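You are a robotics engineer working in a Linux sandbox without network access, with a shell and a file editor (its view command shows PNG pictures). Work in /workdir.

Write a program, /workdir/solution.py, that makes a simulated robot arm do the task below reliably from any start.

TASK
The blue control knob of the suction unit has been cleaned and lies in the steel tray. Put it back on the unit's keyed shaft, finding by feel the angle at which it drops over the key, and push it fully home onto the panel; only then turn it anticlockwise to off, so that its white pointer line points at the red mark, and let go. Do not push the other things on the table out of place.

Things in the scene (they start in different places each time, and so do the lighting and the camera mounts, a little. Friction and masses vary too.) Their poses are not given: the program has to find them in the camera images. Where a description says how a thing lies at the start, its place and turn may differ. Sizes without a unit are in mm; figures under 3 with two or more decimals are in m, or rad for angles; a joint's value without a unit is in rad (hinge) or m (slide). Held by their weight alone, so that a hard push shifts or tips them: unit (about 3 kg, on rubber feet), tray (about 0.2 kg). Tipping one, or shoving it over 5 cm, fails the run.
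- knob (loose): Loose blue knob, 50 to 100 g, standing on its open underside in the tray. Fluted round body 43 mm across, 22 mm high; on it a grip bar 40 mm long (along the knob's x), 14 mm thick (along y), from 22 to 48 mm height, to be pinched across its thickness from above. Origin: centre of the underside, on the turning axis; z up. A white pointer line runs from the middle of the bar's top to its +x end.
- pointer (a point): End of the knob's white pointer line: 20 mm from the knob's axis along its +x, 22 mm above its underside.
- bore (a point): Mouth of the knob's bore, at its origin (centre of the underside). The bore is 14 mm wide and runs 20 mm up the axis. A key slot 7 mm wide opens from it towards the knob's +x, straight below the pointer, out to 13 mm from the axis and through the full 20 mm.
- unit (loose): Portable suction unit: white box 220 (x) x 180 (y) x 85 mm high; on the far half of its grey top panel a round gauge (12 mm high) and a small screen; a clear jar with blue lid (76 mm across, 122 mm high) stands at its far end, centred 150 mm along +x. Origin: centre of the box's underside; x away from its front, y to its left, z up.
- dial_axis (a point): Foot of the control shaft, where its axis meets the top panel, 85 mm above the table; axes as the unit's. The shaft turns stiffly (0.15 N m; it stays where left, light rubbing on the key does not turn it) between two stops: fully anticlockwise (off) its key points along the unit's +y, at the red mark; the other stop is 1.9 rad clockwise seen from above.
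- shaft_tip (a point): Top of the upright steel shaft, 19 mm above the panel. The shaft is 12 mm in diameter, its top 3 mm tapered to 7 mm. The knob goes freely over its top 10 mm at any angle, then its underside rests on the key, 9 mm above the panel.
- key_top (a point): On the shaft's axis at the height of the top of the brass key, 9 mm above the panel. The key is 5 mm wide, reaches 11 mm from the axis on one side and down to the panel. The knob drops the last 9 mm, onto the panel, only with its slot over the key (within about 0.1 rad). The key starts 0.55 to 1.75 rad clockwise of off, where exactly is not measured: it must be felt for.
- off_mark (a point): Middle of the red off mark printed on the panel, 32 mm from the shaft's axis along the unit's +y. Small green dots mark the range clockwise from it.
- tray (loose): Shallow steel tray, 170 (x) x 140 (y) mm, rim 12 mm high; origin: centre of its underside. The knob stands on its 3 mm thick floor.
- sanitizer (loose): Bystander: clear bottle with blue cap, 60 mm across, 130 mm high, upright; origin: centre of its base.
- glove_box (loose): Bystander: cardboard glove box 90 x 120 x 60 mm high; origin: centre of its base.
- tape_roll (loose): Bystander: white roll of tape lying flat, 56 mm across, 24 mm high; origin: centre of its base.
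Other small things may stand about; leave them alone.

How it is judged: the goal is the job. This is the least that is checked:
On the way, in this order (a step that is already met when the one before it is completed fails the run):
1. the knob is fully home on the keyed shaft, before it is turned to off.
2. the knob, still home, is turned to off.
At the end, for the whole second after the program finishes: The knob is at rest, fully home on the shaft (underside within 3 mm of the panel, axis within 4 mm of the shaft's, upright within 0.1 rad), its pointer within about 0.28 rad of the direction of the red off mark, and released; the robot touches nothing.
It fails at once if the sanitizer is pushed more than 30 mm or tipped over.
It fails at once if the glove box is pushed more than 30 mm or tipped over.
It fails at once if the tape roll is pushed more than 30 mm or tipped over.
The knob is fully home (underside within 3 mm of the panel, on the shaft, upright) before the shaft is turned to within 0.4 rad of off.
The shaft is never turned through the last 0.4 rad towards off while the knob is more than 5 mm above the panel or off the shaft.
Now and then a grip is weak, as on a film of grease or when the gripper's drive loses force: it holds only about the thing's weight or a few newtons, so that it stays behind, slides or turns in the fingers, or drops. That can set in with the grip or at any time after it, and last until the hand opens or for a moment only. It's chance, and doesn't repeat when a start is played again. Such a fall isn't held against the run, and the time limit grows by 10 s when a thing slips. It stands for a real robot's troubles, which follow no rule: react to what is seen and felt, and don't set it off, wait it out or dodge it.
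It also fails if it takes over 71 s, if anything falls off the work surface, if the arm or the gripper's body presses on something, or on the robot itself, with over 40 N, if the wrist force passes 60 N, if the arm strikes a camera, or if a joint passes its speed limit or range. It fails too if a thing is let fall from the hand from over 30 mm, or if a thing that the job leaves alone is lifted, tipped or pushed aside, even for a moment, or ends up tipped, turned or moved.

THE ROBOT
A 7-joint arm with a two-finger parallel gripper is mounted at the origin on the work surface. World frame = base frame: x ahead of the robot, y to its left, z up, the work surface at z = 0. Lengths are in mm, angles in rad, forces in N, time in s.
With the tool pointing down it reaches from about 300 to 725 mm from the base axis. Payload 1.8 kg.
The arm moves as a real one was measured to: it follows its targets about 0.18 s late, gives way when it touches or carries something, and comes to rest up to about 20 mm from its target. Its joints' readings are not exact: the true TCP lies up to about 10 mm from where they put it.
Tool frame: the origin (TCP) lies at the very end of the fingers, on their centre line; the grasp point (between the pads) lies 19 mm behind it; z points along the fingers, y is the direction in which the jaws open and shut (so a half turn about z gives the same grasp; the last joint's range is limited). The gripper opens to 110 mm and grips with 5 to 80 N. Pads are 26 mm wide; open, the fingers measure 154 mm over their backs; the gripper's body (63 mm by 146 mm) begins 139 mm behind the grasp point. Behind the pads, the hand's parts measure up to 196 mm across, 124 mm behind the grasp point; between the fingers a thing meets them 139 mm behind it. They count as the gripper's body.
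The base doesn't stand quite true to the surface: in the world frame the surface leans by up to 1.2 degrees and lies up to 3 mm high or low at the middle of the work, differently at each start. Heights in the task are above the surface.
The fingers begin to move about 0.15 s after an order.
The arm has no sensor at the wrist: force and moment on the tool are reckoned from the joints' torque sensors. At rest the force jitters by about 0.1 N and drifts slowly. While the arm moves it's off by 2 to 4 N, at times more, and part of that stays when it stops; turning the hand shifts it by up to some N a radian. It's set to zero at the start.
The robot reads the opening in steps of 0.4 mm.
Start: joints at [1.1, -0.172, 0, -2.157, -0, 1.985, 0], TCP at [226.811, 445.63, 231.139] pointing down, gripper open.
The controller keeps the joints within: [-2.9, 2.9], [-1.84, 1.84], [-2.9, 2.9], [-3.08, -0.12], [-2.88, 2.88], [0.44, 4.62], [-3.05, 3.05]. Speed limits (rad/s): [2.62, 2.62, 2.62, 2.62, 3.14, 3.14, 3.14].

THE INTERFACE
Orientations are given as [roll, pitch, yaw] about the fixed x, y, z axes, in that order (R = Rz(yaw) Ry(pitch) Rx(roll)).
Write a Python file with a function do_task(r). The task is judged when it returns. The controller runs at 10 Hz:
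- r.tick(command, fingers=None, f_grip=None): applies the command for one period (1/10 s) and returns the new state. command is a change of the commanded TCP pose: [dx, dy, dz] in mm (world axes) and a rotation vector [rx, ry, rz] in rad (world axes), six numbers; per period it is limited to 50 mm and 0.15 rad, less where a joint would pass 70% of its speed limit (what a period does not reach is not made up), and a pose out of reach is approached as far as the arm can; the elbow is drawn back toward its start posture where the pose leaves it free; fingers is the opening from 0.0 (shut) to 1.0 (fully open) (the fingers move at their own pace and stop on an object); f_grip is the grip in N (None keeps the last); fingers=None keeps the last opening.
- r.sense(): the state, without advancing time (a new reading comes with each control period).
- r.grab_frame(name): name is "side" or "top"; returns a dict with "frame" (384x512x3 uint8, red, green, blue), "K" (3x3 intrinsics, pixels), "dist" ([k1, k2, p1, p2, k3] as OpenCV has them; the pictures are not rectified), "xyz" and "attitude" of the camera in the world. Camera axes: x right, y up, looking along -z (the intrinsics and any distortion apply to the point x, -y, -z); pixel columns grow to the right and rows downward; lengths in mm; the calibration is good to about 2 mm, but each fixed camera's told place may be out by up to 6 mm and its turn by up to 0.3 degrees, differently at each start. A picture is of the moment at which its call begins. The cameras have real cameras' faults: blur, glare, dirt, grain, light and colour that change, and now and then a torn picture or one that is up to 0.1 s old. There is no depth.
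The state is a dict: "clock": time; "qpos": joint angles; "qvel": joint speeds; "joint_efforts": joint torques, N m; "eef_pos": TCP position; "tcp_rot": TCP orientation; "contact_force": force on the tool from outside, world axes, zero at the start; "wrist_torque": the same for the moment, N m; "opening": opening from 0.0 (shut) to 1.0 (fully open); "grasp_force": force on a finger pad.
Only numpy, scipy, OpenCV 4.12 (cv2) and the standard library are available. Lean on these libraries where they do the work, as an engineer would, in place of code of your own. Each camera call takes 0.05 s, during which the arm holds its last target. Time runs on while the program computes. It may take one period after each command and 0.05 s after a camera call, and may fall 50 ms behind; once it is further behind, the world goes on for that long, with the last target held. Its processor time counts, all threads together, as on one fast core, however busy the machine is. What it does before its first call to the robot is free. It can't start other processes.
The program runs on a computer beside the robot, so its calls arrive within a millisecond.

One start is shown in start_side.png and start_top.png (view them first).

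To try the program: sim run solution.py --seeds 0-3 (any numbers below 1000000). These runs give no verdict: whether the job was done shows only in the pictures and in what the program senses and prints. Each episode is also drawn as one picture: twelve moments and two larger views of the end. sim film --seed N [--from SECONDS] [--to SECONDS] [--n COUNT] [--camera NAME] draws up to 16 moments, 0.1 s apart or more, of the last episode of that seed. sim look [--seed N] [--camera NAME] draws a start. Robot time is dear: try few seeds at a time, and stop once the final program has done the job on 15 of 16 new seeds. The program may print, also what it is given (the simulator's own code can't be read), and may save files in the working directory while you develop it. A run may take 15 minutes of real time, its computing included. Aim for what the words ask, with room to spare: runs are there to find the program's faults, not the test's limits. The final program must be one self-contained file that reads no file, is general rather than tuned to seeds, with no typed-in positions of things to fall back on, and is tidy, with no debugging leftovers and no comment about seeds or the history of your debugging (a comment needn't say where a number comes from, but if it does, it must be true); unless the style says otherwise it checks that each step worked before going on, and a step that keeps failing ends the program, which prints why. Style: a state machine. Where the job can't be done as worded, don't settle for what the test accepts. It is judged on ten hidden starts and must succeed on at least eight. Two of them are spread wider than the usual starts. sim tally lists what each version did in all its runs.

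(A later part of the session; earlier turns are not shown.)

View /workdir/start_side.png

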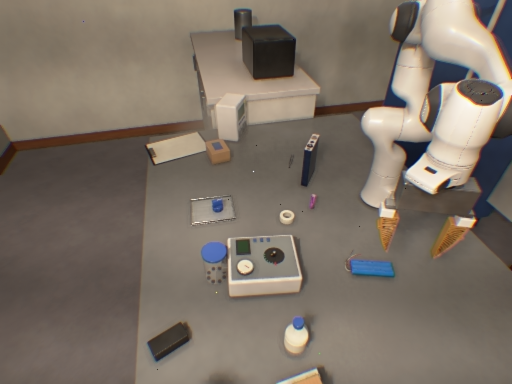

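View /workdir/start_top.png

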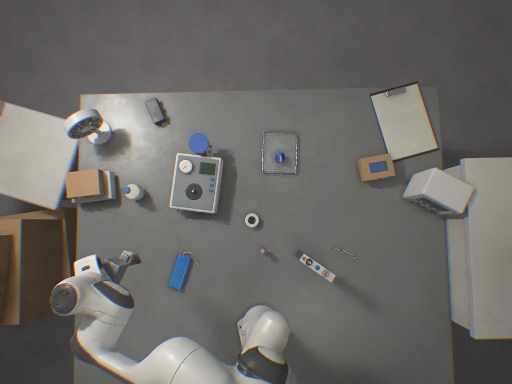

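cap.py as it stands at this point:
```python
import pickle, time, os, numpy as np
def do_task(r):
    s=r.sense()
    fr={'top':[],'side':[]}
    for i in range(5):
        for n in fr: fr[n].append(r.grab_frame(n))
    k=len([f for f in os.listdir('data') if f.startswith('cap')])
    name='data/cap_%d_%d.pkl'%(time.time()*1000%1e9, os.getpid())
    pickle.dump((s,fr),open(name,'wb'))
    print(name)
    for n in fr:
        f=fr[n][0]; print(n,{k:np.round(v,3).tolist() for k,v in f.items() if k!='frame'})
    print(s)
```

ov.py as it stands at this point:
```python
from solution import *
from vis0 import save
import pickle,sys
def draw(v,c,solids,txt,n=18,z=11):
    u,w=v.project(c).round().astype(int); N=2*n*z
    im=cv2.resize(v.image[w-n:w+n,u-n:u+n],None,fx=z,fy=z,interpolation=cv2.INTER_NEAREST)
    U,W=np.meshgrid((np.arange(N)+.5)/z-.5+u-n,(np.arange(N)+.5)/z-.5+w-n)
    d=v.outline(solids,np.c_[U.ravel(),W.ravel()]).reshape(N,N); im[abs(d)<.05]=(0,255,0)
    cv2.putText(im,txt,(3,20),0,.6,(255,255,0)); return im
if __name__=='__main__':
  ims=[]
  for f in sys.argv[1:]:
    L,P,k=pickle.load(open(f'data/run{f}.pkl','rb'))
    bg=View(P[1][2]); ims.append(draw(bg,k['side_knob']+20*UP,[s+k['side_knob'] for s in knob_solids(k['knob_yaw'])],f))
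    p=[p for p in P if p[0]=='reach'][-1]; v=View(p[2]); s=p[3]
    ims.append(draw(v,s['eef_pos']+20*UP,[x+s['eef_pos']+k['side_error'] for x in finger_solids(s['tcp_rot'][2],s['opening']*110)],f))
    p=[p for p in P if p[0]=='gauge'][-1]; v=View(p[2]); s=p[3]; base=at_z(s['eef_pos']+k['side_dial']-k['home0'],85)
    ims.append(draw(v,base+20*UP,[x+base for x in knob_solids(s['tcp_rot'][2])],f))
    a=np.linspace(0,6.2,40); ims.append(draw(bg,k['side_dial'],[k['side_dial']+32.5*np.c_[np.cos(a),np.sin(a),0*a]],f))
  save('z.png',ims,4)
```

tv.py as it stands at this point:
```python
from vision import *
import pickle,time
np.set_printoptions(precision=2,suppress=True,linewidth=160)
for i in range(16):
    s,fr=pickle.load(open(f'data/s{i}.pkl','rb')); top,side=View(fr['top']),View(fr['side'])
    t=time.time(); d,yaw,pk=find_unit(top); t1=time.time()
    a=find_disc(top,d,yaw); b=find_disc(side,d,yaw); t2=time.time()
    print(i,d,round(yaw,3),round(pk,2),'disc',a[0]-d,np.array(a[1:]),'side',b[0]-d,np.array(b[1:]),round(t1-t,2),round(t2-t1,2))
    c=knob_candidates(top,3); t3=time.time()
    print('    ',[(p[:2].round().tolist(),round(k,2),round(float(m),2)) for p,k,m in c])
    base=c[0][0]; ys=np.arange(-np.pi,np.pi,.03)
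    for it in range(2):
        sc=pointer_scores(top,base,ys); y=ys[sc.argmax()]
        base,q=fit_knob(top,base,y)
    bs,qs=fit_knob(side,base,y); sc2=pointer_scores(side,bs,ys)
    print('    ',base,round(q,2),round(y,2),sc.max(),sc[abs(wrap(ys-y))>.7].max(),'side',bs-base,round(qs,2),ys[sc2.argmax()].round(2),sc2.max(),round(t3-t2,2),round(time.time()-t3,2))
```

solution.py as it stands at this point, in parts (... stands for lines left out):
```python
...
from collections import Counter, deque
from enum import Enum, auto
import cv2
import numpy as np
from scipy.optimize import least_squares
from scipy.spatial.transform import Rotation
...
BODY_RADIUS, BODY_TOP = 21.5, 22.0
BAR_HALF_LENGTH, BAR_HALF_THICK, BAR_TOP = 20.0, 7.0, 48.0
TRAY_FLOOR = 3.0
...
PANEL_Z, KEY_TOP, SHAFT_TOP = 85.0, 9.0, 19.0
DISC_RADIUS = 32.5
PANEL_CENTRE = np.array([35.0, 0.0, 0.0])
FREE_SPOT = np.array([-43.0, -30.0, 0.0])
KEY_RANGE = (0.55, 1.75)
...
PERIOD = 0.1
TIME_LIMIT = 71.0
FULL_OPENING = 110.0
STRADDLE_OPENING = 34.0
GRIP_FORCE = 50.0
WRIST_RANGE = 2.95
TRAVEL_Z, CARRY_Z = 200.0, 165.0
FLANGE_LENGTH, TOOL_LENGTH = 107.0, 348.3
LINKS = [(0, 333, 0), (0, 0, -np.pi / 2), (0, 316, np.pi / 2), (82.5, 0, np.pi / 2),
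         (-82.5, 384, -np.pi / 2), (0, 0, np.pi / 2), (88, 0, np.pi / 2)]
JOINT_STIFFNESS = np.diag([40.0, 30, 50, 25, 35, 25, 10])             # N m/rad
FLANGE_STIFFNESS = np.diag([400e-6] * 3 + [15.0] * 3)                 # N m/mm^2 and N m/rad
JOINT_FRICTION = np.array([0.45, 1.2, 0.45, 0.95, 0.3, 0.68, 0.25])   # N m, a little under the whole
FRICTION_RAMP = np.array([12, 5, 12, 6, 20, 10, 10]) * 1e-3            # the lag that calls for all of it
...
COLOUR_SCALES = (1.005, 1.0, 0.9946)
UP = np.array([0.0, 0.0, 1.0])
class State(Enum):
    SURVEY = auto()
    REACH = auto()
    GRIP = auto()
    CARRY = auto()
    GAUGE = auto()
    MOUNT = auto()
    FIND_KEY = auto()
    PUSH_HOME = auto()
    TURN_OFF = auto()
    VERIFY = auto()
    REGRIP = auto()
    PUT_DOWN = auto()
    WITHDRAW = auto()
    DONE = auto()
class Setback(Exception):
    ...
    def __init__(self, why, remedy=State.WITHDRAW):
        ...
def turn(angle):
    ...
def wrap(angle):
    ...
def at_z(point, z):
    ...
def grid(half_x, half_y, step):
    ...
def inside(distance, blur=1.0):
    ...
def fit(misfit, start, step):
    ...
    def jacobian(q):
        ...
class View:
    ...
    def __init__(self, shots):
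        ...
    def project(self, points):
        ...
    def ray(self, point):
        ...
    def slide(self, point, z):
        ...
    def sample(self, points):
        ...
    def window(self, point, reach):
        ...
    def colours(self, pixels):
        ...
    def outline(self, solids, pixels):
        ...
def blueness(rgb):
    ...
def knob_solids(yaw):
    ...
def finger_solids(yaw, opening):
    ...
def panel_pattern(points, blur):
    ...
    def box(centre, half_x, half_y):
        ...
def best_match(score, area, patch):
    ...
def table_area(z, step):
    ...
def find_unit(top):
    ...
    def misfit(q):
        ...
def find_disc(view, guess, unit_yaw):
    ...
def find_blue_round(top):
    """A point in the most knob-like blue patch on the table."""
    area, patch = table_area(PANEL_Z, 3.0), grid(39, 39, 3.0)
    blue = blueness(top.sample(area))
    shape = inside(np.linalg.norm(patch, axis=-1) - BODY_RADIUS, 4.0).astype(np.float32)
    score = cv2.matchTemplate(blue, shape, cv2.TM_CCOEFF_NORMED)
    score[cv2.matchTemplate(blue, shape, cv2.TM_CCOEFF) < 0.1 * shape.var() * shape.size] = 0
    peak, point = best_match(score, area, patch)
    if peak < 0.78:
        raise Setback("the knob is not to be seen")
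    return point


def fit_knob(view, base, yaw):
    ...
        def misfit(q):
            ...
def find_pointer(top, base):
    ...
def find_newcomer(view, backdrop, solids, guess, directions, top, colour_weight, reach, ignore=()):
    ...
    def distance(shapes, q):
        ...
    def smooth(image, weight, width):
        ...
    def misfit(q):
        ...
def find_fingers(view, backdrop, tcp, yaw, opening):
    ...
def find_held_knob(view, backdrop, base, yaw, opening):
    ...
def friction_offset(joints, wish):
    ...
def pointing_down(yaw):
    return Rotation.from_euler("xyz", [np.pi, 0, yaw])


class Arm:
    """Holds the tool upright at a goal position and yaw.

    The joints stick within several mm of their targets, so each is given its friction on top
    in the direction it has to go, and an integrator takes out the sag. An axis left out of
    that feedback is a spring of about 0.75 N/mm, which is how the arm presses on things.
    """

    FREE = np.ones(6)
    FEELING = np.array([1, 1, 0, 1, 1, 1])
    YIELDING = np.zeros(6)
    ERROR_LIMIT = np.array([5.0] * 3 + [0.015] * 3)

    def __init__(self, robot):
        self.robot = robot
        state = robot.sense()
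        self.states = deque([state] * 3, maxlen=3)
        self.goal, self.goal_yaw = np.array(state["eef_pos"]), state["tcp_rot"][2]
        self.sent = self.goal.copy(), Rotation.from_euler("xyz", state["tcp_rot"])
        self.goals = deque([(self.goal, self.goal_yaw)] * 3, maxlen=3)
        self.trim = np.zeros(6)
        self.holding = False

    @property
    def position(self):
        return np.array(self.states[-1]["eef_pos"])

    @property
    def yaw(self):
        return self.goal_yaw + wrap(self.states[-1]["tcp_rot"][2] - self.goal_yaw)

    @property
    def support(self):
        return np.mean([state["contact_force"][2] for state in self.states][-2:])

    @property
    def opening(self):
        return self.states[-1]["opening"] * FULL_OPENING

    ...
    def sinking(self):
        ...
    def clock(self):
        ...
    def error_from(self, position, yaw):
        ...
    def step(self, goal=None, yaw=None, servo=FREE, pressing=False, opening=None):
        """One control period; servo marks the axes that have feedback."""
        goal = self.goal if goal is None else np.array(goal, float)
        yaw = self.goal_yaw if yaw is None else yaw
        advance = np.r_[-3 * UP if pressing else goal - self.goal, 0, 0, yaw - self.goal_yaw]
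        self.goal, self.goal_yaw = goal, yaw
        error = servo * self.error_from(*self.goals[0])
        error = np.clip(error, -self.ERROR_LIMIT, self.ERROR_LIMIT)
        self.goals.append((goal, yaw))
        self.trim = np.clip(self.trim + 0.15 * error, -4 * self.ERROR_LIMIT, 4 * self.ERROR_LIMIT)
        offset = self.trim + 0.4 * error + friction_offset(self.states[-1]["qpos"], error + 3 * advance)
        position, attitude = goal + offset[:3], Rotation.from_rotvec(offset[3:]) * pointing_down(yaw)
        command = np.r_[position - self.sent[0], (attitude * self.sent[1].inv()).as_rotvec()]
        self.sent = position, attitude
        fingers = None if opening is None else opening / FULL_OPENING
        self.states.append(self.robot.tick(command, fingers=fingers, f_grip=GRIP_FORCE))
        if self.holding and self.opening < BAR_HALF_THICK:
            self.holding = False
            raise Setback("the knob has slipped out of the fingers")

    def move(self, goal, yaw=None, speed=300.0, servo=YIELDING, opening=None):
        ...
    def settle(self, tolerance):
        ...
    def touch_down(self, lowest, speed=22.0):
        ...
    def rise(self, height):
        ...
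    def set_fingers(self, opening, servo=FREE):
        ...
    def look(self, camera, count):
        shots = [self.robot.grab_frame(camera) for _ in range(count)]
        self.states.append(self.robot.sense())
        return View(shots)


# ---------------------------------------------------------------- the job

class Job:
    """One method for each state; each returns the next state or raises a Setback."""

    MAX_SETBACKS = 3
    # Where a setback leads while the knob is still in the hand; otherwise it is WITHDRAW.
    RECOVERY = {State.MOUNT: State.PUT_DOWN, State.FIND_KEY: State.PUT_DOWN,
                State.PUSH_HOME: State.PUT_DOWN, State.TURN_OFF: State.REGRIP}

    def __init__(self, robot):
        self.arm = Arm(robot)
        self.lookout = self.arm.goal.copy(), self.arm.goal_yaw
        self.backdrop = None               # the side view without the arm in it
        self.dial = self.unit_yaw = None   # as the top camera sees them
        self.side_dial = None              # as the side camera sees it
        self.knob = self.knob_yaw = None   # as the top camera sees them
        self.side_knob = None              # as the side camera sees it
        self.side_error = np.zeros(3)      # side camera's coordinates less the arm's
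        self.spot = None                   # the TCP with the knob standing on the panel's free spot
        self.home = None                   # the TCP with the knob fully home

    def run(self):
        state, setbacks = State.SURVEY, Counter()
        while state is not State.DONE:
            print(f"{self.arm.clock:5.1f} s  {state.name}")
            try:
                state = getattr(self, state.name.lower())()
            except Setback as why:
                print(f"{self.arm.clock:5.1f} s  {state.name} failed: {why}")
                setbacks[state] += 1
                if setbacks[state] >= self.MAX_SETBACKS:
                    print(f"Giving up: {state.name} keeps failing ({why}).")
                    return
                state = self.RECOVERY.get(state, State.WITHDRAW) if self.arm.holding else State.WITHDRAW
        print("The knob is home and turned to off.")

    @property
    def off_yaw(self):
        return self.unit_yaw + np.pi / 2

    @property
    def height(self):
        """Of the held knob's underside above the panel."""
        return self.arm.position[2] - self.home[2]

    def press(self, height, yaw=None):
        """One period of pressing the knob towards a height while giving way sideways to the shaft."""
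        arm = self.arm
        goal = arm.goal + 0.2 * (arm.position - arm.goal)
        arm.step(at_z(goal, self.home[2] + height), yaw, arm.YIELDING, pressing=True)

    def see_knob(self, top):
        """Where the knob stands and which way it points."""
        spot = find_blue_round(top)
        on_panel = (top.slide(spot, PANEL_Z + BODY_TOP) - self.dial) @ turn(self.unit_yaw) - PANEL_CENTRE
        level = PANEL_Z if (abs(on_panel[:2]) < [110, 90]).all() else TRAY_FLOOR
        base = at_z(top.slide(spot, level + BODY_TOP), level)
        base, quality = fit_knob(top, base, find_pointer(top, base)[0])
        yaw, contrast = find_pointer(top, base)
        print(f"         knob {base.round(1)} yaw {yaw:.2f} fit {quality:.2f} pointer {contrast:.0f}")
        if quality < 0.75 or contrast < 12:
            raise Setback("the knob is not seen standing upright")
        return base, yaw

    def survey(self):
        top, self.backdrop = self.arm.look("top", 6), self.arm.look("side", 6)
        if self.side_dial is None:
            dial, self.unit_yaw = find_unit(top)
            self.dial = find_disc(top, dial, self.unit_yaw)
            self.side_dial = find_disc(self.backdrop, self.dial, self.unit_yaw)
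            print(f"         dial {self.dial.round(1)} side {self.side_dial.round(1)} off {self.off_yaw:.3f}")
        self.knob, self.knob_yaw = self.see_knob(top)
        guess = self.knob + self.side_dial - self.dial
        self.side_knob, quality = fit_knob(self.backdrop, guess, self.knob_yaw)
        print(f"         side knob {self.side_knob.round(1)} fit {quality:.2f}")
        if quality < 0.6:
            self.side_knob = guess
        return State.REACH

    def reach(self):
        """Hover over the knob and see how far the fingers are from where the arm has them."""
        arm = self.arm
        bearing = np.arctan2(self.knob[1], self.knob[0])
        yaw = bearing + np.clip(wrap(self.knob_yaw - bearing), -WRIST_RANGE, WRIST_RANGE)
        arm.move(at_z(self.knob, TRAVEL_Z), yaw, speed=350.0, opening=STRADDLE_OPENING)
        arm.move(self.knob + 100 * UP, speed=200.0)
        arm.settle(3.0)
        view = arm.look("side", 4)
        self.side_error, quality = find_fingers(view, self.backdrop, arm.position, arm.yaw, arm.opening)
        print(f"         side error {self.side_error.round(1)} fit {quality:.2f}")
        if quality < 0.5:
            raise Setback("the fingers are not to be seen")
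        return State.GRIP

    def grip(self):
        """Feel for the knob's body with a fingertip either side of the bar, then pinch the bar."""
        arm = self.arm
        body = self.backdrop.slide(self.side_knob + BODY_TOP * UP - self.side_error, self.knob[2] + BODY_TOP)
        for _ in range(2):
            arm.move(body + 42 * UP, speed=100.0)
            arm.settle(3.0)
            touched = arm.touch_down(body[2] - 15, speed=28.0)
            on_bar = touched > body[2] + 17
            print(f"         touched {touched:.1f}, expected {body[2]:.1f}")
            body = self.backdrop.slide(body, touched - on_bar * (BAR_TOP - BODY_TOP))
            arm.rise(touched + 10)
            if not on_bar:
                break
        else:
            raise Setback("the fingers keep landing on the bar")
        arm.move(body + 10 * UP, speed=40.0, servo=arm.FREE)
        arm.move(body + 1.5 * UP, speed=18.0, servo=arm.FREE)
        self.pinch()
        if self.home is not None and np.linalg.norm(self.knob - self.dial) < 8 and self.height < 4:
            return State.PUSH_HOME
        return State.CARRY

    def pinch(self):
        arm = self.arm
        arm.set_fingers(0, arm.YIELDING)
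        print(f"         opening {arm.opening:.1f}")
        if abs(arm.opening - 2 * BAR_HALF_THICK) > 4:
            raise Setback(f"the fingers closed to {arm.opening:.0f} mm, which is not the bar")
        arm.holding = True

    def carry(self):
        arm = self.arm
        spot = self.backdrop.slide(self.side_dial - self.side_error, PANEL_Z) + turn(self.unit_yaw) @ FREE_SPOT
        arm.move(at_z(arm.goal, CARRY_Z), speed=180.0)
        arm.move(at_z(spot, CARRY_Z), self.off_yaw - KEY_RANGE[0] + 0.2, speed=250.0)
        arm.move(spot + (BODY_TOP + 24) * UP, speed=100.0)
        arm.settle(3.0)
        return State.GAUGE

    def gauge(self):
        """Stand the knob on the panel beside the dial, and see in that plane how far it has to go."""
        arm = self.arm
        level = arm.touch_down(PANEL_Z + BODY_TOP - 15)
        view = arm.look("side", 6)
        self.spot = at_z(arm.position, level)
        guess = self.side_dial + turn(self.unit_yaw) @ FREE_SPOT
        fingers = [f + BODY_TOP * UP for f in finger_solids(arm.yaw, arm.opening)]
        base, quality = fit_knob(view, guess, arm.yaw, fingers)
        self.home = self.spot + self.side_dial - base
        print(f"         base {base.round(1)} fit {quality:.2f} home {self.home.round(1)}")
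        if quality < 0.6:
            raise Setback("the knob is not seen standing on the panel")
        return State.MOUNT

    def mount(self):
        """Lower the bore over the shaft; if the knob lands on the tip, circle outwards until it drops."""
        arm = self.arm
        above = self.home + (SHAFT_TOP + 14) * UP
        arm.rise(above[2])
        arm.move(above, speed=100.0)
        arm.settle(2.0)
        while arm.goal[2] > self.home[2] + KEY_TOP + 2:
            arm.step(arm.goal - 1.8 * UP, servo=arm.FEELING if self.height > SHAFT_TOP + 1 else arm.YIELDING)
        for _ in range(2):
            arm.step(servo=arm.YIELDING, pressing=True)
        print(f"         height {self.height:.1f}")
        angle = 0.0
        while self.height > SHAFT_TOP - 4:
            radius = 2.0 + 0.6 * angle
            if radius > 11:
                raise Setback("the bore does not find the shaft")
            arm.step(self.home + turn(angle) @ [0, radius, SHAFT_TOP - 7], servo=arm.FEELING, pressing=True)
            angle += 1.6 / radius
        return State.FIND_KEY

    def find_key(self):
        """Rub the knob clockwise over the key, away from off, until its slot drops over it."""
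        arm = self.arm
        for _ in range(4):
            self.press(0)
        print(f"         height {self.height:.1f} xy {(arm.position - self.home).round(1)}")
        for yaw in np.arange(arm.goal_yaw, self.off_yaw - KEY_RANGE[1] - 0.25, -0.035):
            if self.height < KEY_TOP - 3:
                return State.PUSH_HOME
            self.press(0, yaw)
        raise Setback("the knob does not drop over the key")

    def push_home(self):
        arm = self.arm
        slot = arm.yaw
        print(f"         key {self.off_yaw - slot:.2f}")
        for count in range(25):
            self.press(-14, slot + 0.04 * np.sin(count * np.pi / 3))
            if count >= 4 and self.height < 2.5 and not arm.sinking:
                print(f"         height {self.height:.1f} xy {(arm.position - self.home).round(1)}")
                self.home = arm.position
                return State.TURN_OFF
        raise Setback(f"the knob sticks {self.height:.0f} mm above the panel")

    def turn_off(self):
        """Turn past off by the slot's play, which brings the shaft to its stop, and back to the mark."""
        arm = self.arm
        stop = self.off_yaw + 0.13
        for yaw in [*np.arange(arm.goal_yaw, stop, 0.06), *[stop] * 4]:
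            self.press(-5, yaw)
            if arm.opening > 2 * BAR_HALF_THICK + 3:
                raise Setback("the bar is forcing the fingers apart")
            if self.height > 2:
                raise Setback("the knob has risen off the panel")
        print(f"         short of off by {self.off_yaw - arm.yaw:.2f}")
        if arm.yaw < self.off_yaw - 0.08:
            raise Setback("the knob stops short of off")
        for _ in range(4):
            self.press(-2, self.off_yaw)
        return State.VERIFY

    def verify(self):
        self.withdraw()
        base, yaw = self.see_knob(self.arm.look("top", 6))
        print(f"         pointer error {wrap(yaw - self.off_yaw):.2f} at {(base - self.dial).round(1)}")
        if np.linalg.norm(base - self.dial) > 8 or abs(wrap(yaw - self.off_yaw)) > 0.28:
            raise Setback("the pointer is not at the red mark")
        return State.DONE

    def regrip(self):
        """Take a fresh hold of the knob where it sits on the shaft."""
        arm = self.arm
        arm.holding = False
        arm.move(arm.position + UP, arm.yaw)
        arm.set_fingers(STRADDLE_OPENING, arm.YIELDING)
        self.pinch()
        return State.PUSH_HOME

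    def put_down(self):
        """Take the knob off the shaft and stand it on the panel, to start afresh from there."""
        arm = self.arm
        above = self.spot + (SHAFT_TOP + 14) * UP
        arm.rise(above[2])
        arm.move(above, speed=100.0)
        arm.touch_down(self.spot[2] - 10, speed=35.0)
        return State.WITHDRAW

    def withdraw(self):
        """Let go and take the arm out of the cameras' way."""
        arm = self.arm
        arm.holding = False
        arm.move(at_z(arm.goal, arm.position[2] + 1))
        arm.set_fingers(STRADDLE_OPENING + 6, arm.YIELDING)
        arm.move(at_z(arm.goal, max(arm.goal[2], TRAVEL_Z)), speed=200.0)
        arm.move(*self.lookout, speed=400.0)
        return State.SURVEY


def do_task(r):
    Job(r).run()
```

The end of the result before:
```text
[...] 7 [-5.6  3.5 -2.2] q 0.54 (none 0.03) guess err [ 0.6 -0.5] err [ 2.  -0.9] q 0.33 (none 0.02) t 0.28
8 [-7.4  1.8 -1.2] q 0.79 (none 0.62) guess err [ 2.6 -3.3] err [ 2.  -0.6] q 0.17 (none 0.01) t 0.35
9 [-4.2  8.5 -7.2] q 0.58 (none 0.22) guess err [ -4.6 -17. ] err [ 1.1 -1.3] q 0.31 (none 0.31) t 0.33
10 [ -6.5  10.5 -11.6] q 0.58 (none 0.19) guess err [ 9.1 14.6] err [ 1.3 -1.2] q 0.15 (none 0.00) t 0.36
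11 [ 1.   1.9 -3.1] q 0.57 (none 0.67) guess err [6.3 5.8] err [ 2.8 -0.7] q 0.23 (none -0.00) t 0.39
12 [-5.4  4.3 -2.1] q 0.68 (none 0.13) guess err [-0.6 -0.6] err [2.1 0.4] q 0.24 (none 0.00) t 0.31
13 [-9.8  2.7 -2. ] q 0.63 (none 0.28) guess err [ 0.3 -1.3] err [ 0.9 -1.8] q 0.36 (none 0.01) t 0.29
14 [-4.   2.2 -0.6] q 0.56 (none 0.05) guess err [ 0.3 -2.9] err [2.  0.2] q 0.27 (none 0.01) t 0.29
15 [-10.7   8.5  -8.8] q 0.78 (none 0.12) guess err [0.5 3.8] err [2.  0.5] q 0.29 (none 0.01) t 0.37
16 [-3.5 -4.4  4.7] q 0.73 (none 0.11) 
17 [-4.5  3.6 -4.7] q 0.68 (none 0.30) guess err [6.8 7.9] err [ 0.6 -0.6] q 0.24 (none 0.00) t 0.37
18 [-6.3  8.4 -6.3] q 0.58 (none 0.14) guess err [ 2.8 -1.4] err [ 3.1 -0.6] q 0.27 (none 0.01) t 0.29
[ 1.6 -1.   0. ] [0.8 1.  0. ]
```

```bash
cd /workdir; python3 - <<'E'
exec(open('ed.py').read())
rep('''    @property
    def opening(self):''','''    @property
    def twist(self):
        return np.mean([state["wrist_torque"][2] for state in self.states][-2:])

    @property
    def grip_is_weak(self):
        return self.states[-1]["grasp_force"] < 0.4 * GRIP_FORCE

    @property
    def opening(self):''')
rep('-4 * self.ERROR_LIMIT, 4 * self.ERROR_LIMIT','-5 * self.ERROR_LIMIT, 5 * self.ERROR_LIMIT')
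rep('< 0.1 * shape.var() * shape.size','< 0.04 * shape.var() * shape.size')
i=s.index('class Job:')
s=s[:i]+'''class Job:
    """One method for each state; each returns the next state or raises a Setback."""

    MAX_SETBACKS = 3

    def __init__(self, robot):
        self.arm = Arm(robot)
        self.lookout = self.arm.goal.copy(), self.arm.goal_yaw
        self.backdrop = None               # the latest side view without the arm in it
        self.bare_panel = None             # the first one, with no knob on the unit either
        self.dial = self.unit_yaw = None   # as the top camera sees them
        self.knob = self.knob_yaw = None
        self.side_dial = None              # as the side camera sees them
        self.side_knob = None
        self.side_error = np.zeros(3)      # the side camera's coordinates less the arm's
        self.spot = None                   # the TCP with the knob standing on the panel's free spot
        self.home = None                   # the TCP with the knob fully home

    def run(self):
        state, setbacks = State.SURVEY, Counter()
        while state is not State.DONE:
            print(f"{self.arm.clock:5.1f} s  {state.name}")
            try:
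                state = getattr(self, state.name.lower())()
            except Setback as setback:
                print(f"{self.arm.clock:5.1f} s  {state.name} failed: {setback}")
                setbacks[state] += 1
                if setbacks[state] >= self.MAX_SETBACKS:
                    print(f"Giving up: {state.name} keeps failing ({setback}).")
                    self.let_go()
                    return
                state = setback.remedy

    @property
    def off_yaw(self):
        return self.unit_yaw + np.pi / 2

    @property
    def height(self):
        """Of the held knob's underside above the panel."""
        return self.arm.position[2] - self.home[2]

    def see_knob(self, top):
        """Where the knob stands and which way it points."""
        spot = find_blue_round(top)
        on_panel = (top.slide(spot, PANEL_Z + BODY_TOP) - self.dial) @ turn(self.unit_yaw) - PANEL_CENTRE
        level = PANEL_Z if (abs(on_panel[:2]) < [110, 90]).all() else TRAY_FLOOR
        base = at_z(top.slide(spot, level + BODY_TOP), level)
        base, quality = fit_knob(top, base, find_pointer(top, base)[0])
        yaw, contrast = find_pointer(top, base)
        print(f"         knob {base.round(1)} yaw {yaw:.2f} fit {quality:.2f} pointer {contrast:.0f}")
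        if quality < 0.7 or contrast < 6:
            raise Setback("the knob is not seen standing upright")
        return base, yaw

    def centre_bar(self, body):
        """Ease the bar to the middle of the hand by closing on it slowly from wide open."""
        arm = self.arm
        arm.set_fingers(2 * STRADDLE_OPENING)
        arm.move(body + 12 * UP, speed=40.0, servo=arm.FREE)
        for opening in np.arange(2 * STRADDLE_OPENING, 2 * BAR_HALF_THICK + 3, -5):
            arm.step(opening=opening)
        arm.set_fingers(arm.opening)
        arm.set_fingers(STRADDLE_OPENING)

    def pinch(self):
        """Close on the bar and say how to go on with it."""
        arm = self.arm
        arm.set_fingers(0, arm.YIELDING)
        if abs(arm.opening - 2 * BAR_HALF_THICK) > 5:
            raise Setback(f"the fingers closed to {arm.opening:.0f} mm, which is not the bar")
        arm.holding = True
        self.check_grip()
        on_shaft = self.home is not None and np.linalg.norm((arm.position - self.home)[:2]) < 18
        return State.PUSH_HOME if on_shaft and self.height < KEY_TOP / 2 else State.CARRY

    def check_grip(self):
        if self.arm.grip_is_weak or self.arm.opening > 2 * BAR_HALF_THICK + 3:
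            raise Setback("the grip has gone weak", State.REGRIP)

    def press(self, height, yaw=None):
        """One period of pressing the knob towards a height while giving way sideways to the shaft."""
        arm = self.arm
        goal = arm.goal + 0.2 * (arm.position - arm.goal)
        arm.step(at_z(goal, self.home[2] + height), yaw, arm.YIELDING, pressing=True)

    def let_go(self):
        arm = self.arm
        arm.holding = False
        arm.move(at_z(arm.goal, arm.position[2] + 1))
        arm.set_fingers(STRADDLE_OPENING + 6, arm.YIELDING)
        arm.move(at_z(arm.goal, max(arm.goal[2], TRAVEL_Z)), speed=200.0)

    def survey(self):
        """Find the dial, once, and the knob."""
        top, self.backdrop = self.arm.look("top", 6), self.arm.look("side", 6)
        if self.side_dial is None:
            dial, self.unit_yaw = find_unit(top)
            self.dial = find_disc(top, dial, self.unit_yaw)
            self.side_dial = find_disc(self.backdrop, self.dial, self.unit_yaw)
            self.bare_panel = self.backdrop
            print(f"         dial {self.dial.round(1)} side {self.side_dial.round(1)} off {self.off_yaw:.3f}")
        self.knob, self.knob_yaw = self.see_knob(top)
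        guess = self.knob + self.side_dial - self.dial
        seen, quality = fit_knob(self.backdrop, guess, self.knob_yaw)
        print(f"         side knob {seen.round(1)} fit {quality:.2f}")
        self.side_knob = seen if quality > 0.6 and np.linalg.norm(seen - guess) < 25 else guess
        return State.REACH

    def reach(self):
        """Hover over the knob and see how far the fingers are from where the arm has them."""
        arm = self.arm
        bearing = np.arctan2(self.knob[1], self.knob[0])
        yaw = bearing + np.clip(wrap(self.knob_yaw - bearing), -WRIST_RANGE, WRIST_RANGE)
        arm.move(at_z(self.knob, TRAVEL_Z), yaw, speed=350.0, opening=STRADDLE_OPENING)
        arm.move(self.knob + 100 * UP, speed=200.0)
        arm.settle(3.0)
        view = arm.look("side", 4)
        seen, clarity = find_fingers(view, self.backdrop, arm.position, arm.yaw, arm.opening)
        print(f"         side error {(seen - arm.position).round(1)} fit {clarity:.2f}")
        if clarity < 0.15 or np.linalg.norm(seen - arm.position) > 30:
            raise Setback("the fingers are not to be seen")
        self.side_error = seen - arm.position
        return State.GRIP

    def grip(self):
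        """Feel for the knob's body with a fingertip either side of the bar, then pinch the bar."""
        arm = self.arm
        body = self.backdrop.slide(self.side_knob + BODY_TOP * UP - self.side_error, self.knob[2] + BODY_TOP)
        arm.move(body + 44 * UP, speed=100.0)
        arm.settle(3.0)
        touched = arm.touch_down(body[2] - 15, speed=28.0)
        arm.rise(touched + 10)
        print(f"         touched {touched:.1f}, expected {body[2]:.1f}")
        if touched > body[2] + 17:
            body = self.backdrop.slide(body, touched - (BAR_TOP - BODY_TOP))
            self.centre_bar(body)
            touched = arm.touch_down(body[2] - 15)
            arm.rise(touched + 10)
            print(f"         touched {touched:.1f}, expected {body[2]:.1f}")
        body = self.backdrop.slide(body, touched)
        arm.move(body + 10 * UP, speed=40.0, servo=arm.FREE)
        arm.move(body + 1.5 * UP, speed=18.0, servo=arm.FREE)
        return self.pinch()

    def carry(self):
        """Bring the knob over the panel's free spot, turned to where the search for the key begins."""
        arm = self.arm
        spot = self.backdrop.slide(self.side_dial - self.side_error, PANEL_Z) + turn(self.unit_yaw) @ FREE_SPOT
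        arm.move(at_z(arm.goal, CARRY_Z), speed=180.0)
        arm.move(at_z(spot, CARRY_Z), self.off_yaw - KEY_RANGE[0] + 0.2, speed=250.0)
        arm.move(spot + (BODY_TOP + 24) * UP, speed=100.0)
        arm.settle(3.0)
        return State.GAUGE

    def gauge(self):
        """Stand the knob on the panel, and see in that plane how far it is from the dial."""
        arm = self.arm
        level = arm.touch_down(0.0)
        if level < PANEL_Z:
            raise Setback("the knob has come down beside the unit")
        self.check_grip()
        view = arm.look("side", 6)
        guess = view.slide(arm.position + self.side_error - BODY_TOP * UP, PANEL_Z)
        base, blue = find_held_knob(view, self.bare_panel, guess, arm.yaw, arm.opening)
        if blue < 0.02:
            raise Setback("the knob is not seen standing on the panel")
        self.spot = at_z(arm.position, level)
        self.home = self.spot + self.side_dial - base
        print(f"         base {((base - self.side_dial) @ turn(self.unit_yaw)).round(1)} blue {blue:.2f} home {self.home.round(1)}")
        return State.MOUNT

    def mount(self):
        """Lower the bore over the shaft; if the knob lands on the tip, circle outwards until it drops."""
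        arm = self.arm
        above = self.home + (SHAFT_TOP + 14) * UP
        arm.rise(above[2])
        arm.move(above, speed=100.0)
        arm.settle(2.0)
        while arm.goal[2] > self.home[2] + KEY_TOP + 2:
            arm.step(arm.goal - 1.8 * UP, servo=arm.FEELING if self.height > SHAFT_TOP + 1 else arm.YIELDING)
        for _ in range(2):
            arm.step(servo=arm.YIELDING, pressing=True)
        print(f"         height {self.height:.1f}")
        angle = 0.0
        while self.height > SHAFT_TOP - 4:
            radius = 2.0 + 0.6 * angle
            if radius > 11:
                raise Setback("the bore does not find the shaft", State.PUT_DOWN)
            arm.step(self.home + turn(angle) @ [0, radius, SHAFT_TOP - 7], servo=arm.FEELING, pressing=True)
            angle += 1.6 / radius
        return State.FIND_KEY

    def find_key(self):
        """Rub the knob clockwise over the key, away from off, until its slot drops over it."""
        arm = self.arm
        for _ in range(4):
            self.press(0)
        print(f"         height {self.height:.1f} xy {(arm.position - self.home).round(1)}")
        dropped = np.clip(self.height, KEY_TOP - 1, KEY_TOP + 1.5) - 3
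        for yaw in np.arange(arm.goal_yaw, self.off_yaw - KEY_RANGE[1] - 0.25, -0.035):
            self.press(0, yaw)
            if self.height < dropped:
                return State.PUSH_HOME
        raise Setback("the knob does not drop over the key", State.PUT_DOWN)

    def push_home(self):
        """Press the knob onto the panel, rocking it within the slot's play so that it cannot bind."""
        arm = self.arm
        slot = arm.yaw
        print(f"         key {self.off_yaw - slot:.2f}")
        for count in range(25):
            self.press(-14, slot + 0.04 * np.sin(count * np.pi / 3))
            if count >= 5 and abs(self.height) < 3.5 and not arm.sinking:
                print(f"         height {self.height:.1f} xy {(arm.position - self.home).round(1)}")
                self.home = arm.position
                return State.TURN_OFF
        raise Setback(f"the knob stays {self.height:.0f} mm from the panel", State.PUT_DOWN)

    def turn_off(self):
        """Turn the shaft until its stop is felt, then take the slot's play back to the mark."""
        arm = self.arm

        def turn_to(yaw):
            self.press(-5, yaw)
            self.check_grip()
            if self.height > 2:
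                raise Setback("the knob has risen off the panel", State.PUSH_HOME)

        for yaw in [*np.arange(arm.goal_yaw, self.off_yaw, 0.06), *self.off_yaw + np.arange(0, 0.08, 0.02)]:
            turn_to(yaw)
        running = arm.twist
        while running - arm.twist < 0.15 and arm.goal_yaw < self.off_yaw + 0.27:
            turn_to(arm.goal_yaw + 0.015)
        print(f"         stop at {arm.yaw - self.off_yaw:.2f} twist {running:.2f} {arm.twist:.2f}")
        if arm.yaw < self.off_yaw - 0.1:
            raise Setback("the knob stops short of off", State.REGRIP)
        for yaw in np.linspace(arm.yaw, self.off_yaw, 3).tolist() + [self.off_yaw] * 2:
            self.press(-2, yaw)
        return State.VERIFY

    def verify(self):
        """Let go and, if there is still time to put it right, check the knob from above."""
        self.let_go()
        if self.arm.clock > TIME_LIMIT - 15:
            print("The knob was felt to go home and turn to off; no time is left to look.")
            return State.DONE
        self.arm.move(*self.lookout, speed=400.0)
        base, yaw = self.see_knob(self.arm.look("top", 6))
        print(f"         pointer error {wrap(yaw - self.off_yaw):.2f} at {(base - self.dial).round(1)}")
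        if np.linalg.norm(base - self.dial) > 8 or abs(wrap(yaw - self.off_yaw)) > 0.25:
            raise Setback("the knob is not on the dial, pointing at the red mark", State.SURVEY)
        print("The knob is home and turned to off.")
        return State.DONE

    def regrip(self):
        """Take a fresh hold of the knob where it stands."""
        arm = self.arm
        arm.holding = False
        arm.move(arm.position + UP, arm.yaw)
        arm.set_fingers(STRADDLE_OPENING, arm.YIELDING)
        return self.pinch()

    def put_down(self):
        """Take the knob off the shaft and stand it on the panel, to start afresh from there."""
        arm = self.arm
        above = self.spot + (SHAFT_TOP + 14) * UP
        arm.rise(above[2])
        arm.move(above, speed=100.0)
        arm.touch_down(0.0, speed=35.0)
        return State.WITHDRAW

    def withdraw(self):
        """Let go and take the arm out of the cameras' way."""
        self.let_go()
        self.arm.move(*self.lookout, speed=400.0)
        return State.SURVEY


def do_task(r):
    Job(r).run()
'''
done()
E
cat > cap.py <<'E'
import pickle
def do_task(r):
    s=r.sense(); fr={n:[r.grab_frame(n) for i in range(6)] for n in('top','side')}
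    name='data/cap_%d.pkl'%int(fr['top'][0]['xyz'][0]*1000); pickle.dump((s,fr),open(name,'wb')); print(name)
E
sim run cap.py --seeds 100-147 | grep -E "^seed.*ran|data/" | paste - - | awk '{print $2,$NF}' | while read s f; do mv $f data/s${s%:}.pkl; done
cat > tv.py <<'E'
from ov import *
import io,contextlib
class R:
    def __init__(s,f): s.s,s.fr=pickle.load(open(f,'rb')); s.i=0
    def sense(s): return s.s
    def grab_frame(s,n): s.i+=1; return s.fr[n][s.i%len(s.fr[n])]
ims=[]
for i in range(100,148):
    r=R(f'data/s{i}.pkl'); j=Job(r); b=io.StringIO()
    try:
        with contextlib.redirect_stdout(b): j.survey()
    except Setback as e: print(i,'FAIL',e,b.getvalue()); continue
    print(i,' '.join(b.getvalue().split()))
    top=View(r.fr['top']); tip=np.array([[0,-.2,48],[0,.2,48],[20,0,48]])@turn(j.knob_yaw).T+j.knob
    a=np.linspace(0,6.2,40)
    ims+=[draw(top,j.knob+30*UP,[tip],str(i),10,8),draw(j.backdrop,j.side_knob+20*UP,[s+j.side_knob for s in knob_solids(j.knob_yaw)],'',16,5),draw(j.backdrop,j.side_dial,[j.side_dial+32.5*np.c_[np.cos(a),np.sin(a),0*a]],'',16,5)]
save('z.png',ims,12)
E
python3 tv.py
```

View /workdir/z.png

```text
100 dial [490.4 148.3 85. ] side [497.2 161.8 85. ] off 1.300 knob [ 587.6 -278.8 3. ] yaw -1.12 fit 0.95 pointer 65 side knob [ 593.2 -264.6 3. ] fit 0.94
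101 dial [ 604.1 -191.1 85. ] side [ 605.2 -192.7 85. ] off 1.618 knob [604.6 198.6 3. ] yaw 1.54 fit 0.96 pointer 48 side knob [604.8 195.7 3. ] fit 0.81
102 dial [447.3 159.6 85. ] side [443.8 150.2 85. ] off 1.456 knob [ 598.5 -186.1 3. ] yaw -2.24 fit 0.92 pointer 55 side knob [ 592.8 -198.9 3. ] fit 0.87
103 dial [ 535.1 -227.7 85. ] side [ 532.8 -229. 85. ] off 1.784 knob [479.2 218.2 3. ] yaw -1.36 fit 0.91 pointer 72 side knob [473.6 211. 3. ] fit 0.94
104 dial [557.2 168.7 85. ] side [559.8 169.1 85. ] off 1.353 knob [661.3 -68.4 3. ] yaw 1.49 fit 0.95 pointer 59 side knob [664. -69.8 3. ] fit 0.72
105 dial [588.9 271.9 85. ] side [577.4 262. 85. ] off 1.572 knob [ 600. -148. 3.] yaw 0.75 fit 0.95 pointer 76 side knob [ 587.6 -162.9 3. ] fit 0.92
106 dial [ 525.3 -265.1 85. ] side [ 530.5 -255.3 85. ] off 1.537 knob [557.6 149.2 3. ] yaw -1.48 fit 0.92 pointer 61 side knob [559.3 150.4 3. ] fit 0.95
107 dial [504. 93.2 85. ] side [505.5 110.3 85. ] off 1.712 knob [ 529.2 -345.1 3. ] yaw -1.60 fit 0.94 pointer 87 side knob [ 529.3 -334.9 3. ] fit 0.96
108 dial [554.8 171.1 85. ] side [560.1 178.3 85. ] off 1.481 knob [ 610. -288. 3.] yaw 1.87 fit 0.88 pointer 57 side knob [ 615. -277.2 3. ] fit 0.92
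109 dial [552.4 234.7 85. ] side [548. 231.1 85. ] off 1.818 knob [ 603.5 -248.5 3. ] yaw 0.25 fit 0.91 pointer 40 side knob [ 597.1 -256. 3. ] fit 0.92
110 dial [ 516.6 -206.5 85. ] side [ 531.3 -222.1 85. ] off 1.567 knob [547. 263.4 3. ] yaw -2.67 fit 0.93 pointer 41 side knob [561.2 249. 3. ] fit 0.84
111 FAIL the dial is not to be seen 
112 dial [516.1 121.2 85. ] side [514.1 115.8 85. ] off 1.289 knob [ 600.6 -162.7 3. ] yaw 0.32 fit 0.94 pointer 46 side knob [ 593.9 -178.4 3. ] fit 0.95
113 dial [658.4 130. 85. ] side [656.9 127.4 85. ] off 1.636 knob [ 675.9 -106.8 3. ] yaw 0.69 fit 0.93 pointer 79 side knob [ 674.1 -112.9 3. ] fit 0.89
114 dial [ 477.1 -142.9 85. ] side [ 480.2 -135. 85. ] off 1.689 knob [498.4 211.1 3. ] yaw 0.78 fit 0.92 pointer 52 side knob [502. 219.9 3. ] fit 0.89
115 dial [ 424.9 -281.8 85. ] side [ 430.1 -280.9 85. ] off 1.757 knob [551.1 229.9 3. ] yaw -0.22 fit 0.94 pointer 37 side knob [553.9 226.9 3. ] fit 0.91
116 dial [607.5 217.2 85. ] side [611.3 212.8 85. ] off 1.840 knob [568.3 -43. 3. ] yaw -2.31 fit 0.94 pointer 72 side knob [572. -51.1 3. ] fit 0.96
117 dial [552. 215.9 85. ] side [554.1 213.9 85. ] off 1.486 knob [ 526.6 -151.5 3. ] yaw -2.59 fit 0.94 pointer 57 side knob [ 529.7 -151.1 3. ] fit 0.92
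118 dial [ 545.3 -137.8 85. ] side [ 551.4 -130.9 85. ] off 1.393 knob [654. 182.6 3. ] yaw 1.02 fit 0.93 pointer 61 side knob [658.1 177.2 3. ] fit 0.91
119 dial [491.1 320.3 85. ] side [494.2 324.9 85. ] off 1.363 knob [ 527.6 -191.4 3. ] yaw 2.96 fit 0.91 pointer 68 side knob [ 529.4 -180.9 3. ] fit 0.96
120 dial [534.7 101.8 85. ] side [540.1 117.6 85. ] off 1.666 knob [ 518.5 -303.8 3. ] yaw 1.68 fit 0.90 pointer 38 side knob [ 522.7 -296.9 3. ] fit 0.97
121 dial [529.4 171.2 85. ] side [542. 184.8 85. ] off 1.616 knob [ 469.6 -221.5 3. ] yaw -1.57 fit 0.95 pointer 66 side knob [ 484.8 -206.6 3. ] fit 0.96
122 dial [541.4 204.8 85. ] side [549.1 202.9 85. ] off 1.396 knob [ 601.2 -252.2 3. ] yaw 0.98 fit 0.93 pointer 49 side knob [ 606.9 -264.9 3. ] fit 0.92
123 dial [ 638.1 -208.5 85. ] side [ 633.6 -212.6 85. ] off 1.377 knob [697.1 122.3 3. ] yaw 1.37 fit 0.92 pointer 33 side knob [692.7 108.1 3. ] fit 0.95
124 dial [ 593.6 -199.4 85. ] side [ 578.8 -182.3 85. ] off 1.714 knob [674.4 122.9 3. ] yaw 2.85 fit 0.90 pointer 74 side knob [654.9 127.9 3. ] fit 0.66
125 dial [635.9 234.7 85. ] side [638.9 239.2 85. ] off 1.386 knob [571.5 -77.1 3. ] yaw -1.36 fit 0.96 pointer 46 side knob [572.4 -73.8 3. ] fit 0.96
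126 dial [502.7 98.6 85. ] side [504.4 103.5 85. ] off 1.859 knob [ 639.2 -294.9 3. ] yaw 3.06 fit 0.88 pointer 33 side knob [ 638.7 -300.1 3. ] fit 0.95
mv: cannot stat 'data/cap_370176.pkl': No such file or directory
Traceback (most recent call last):
  File "/workdir/tv.py", line 9, in <module>
    r=R(f'data/s{i}.pkl'); j=Job(r); b=io.StringIO()
  File "/workdir/tv.py", line 4, in __init__
    def __init__(s,f): s.s,s.fr=pickle.load(open(f,'rb')); s.i=0
                                            ~~~~^^^^^^^^
FileNotFoundError: [Errno 2] No such file or directory: 'data/s127.pkl'
```

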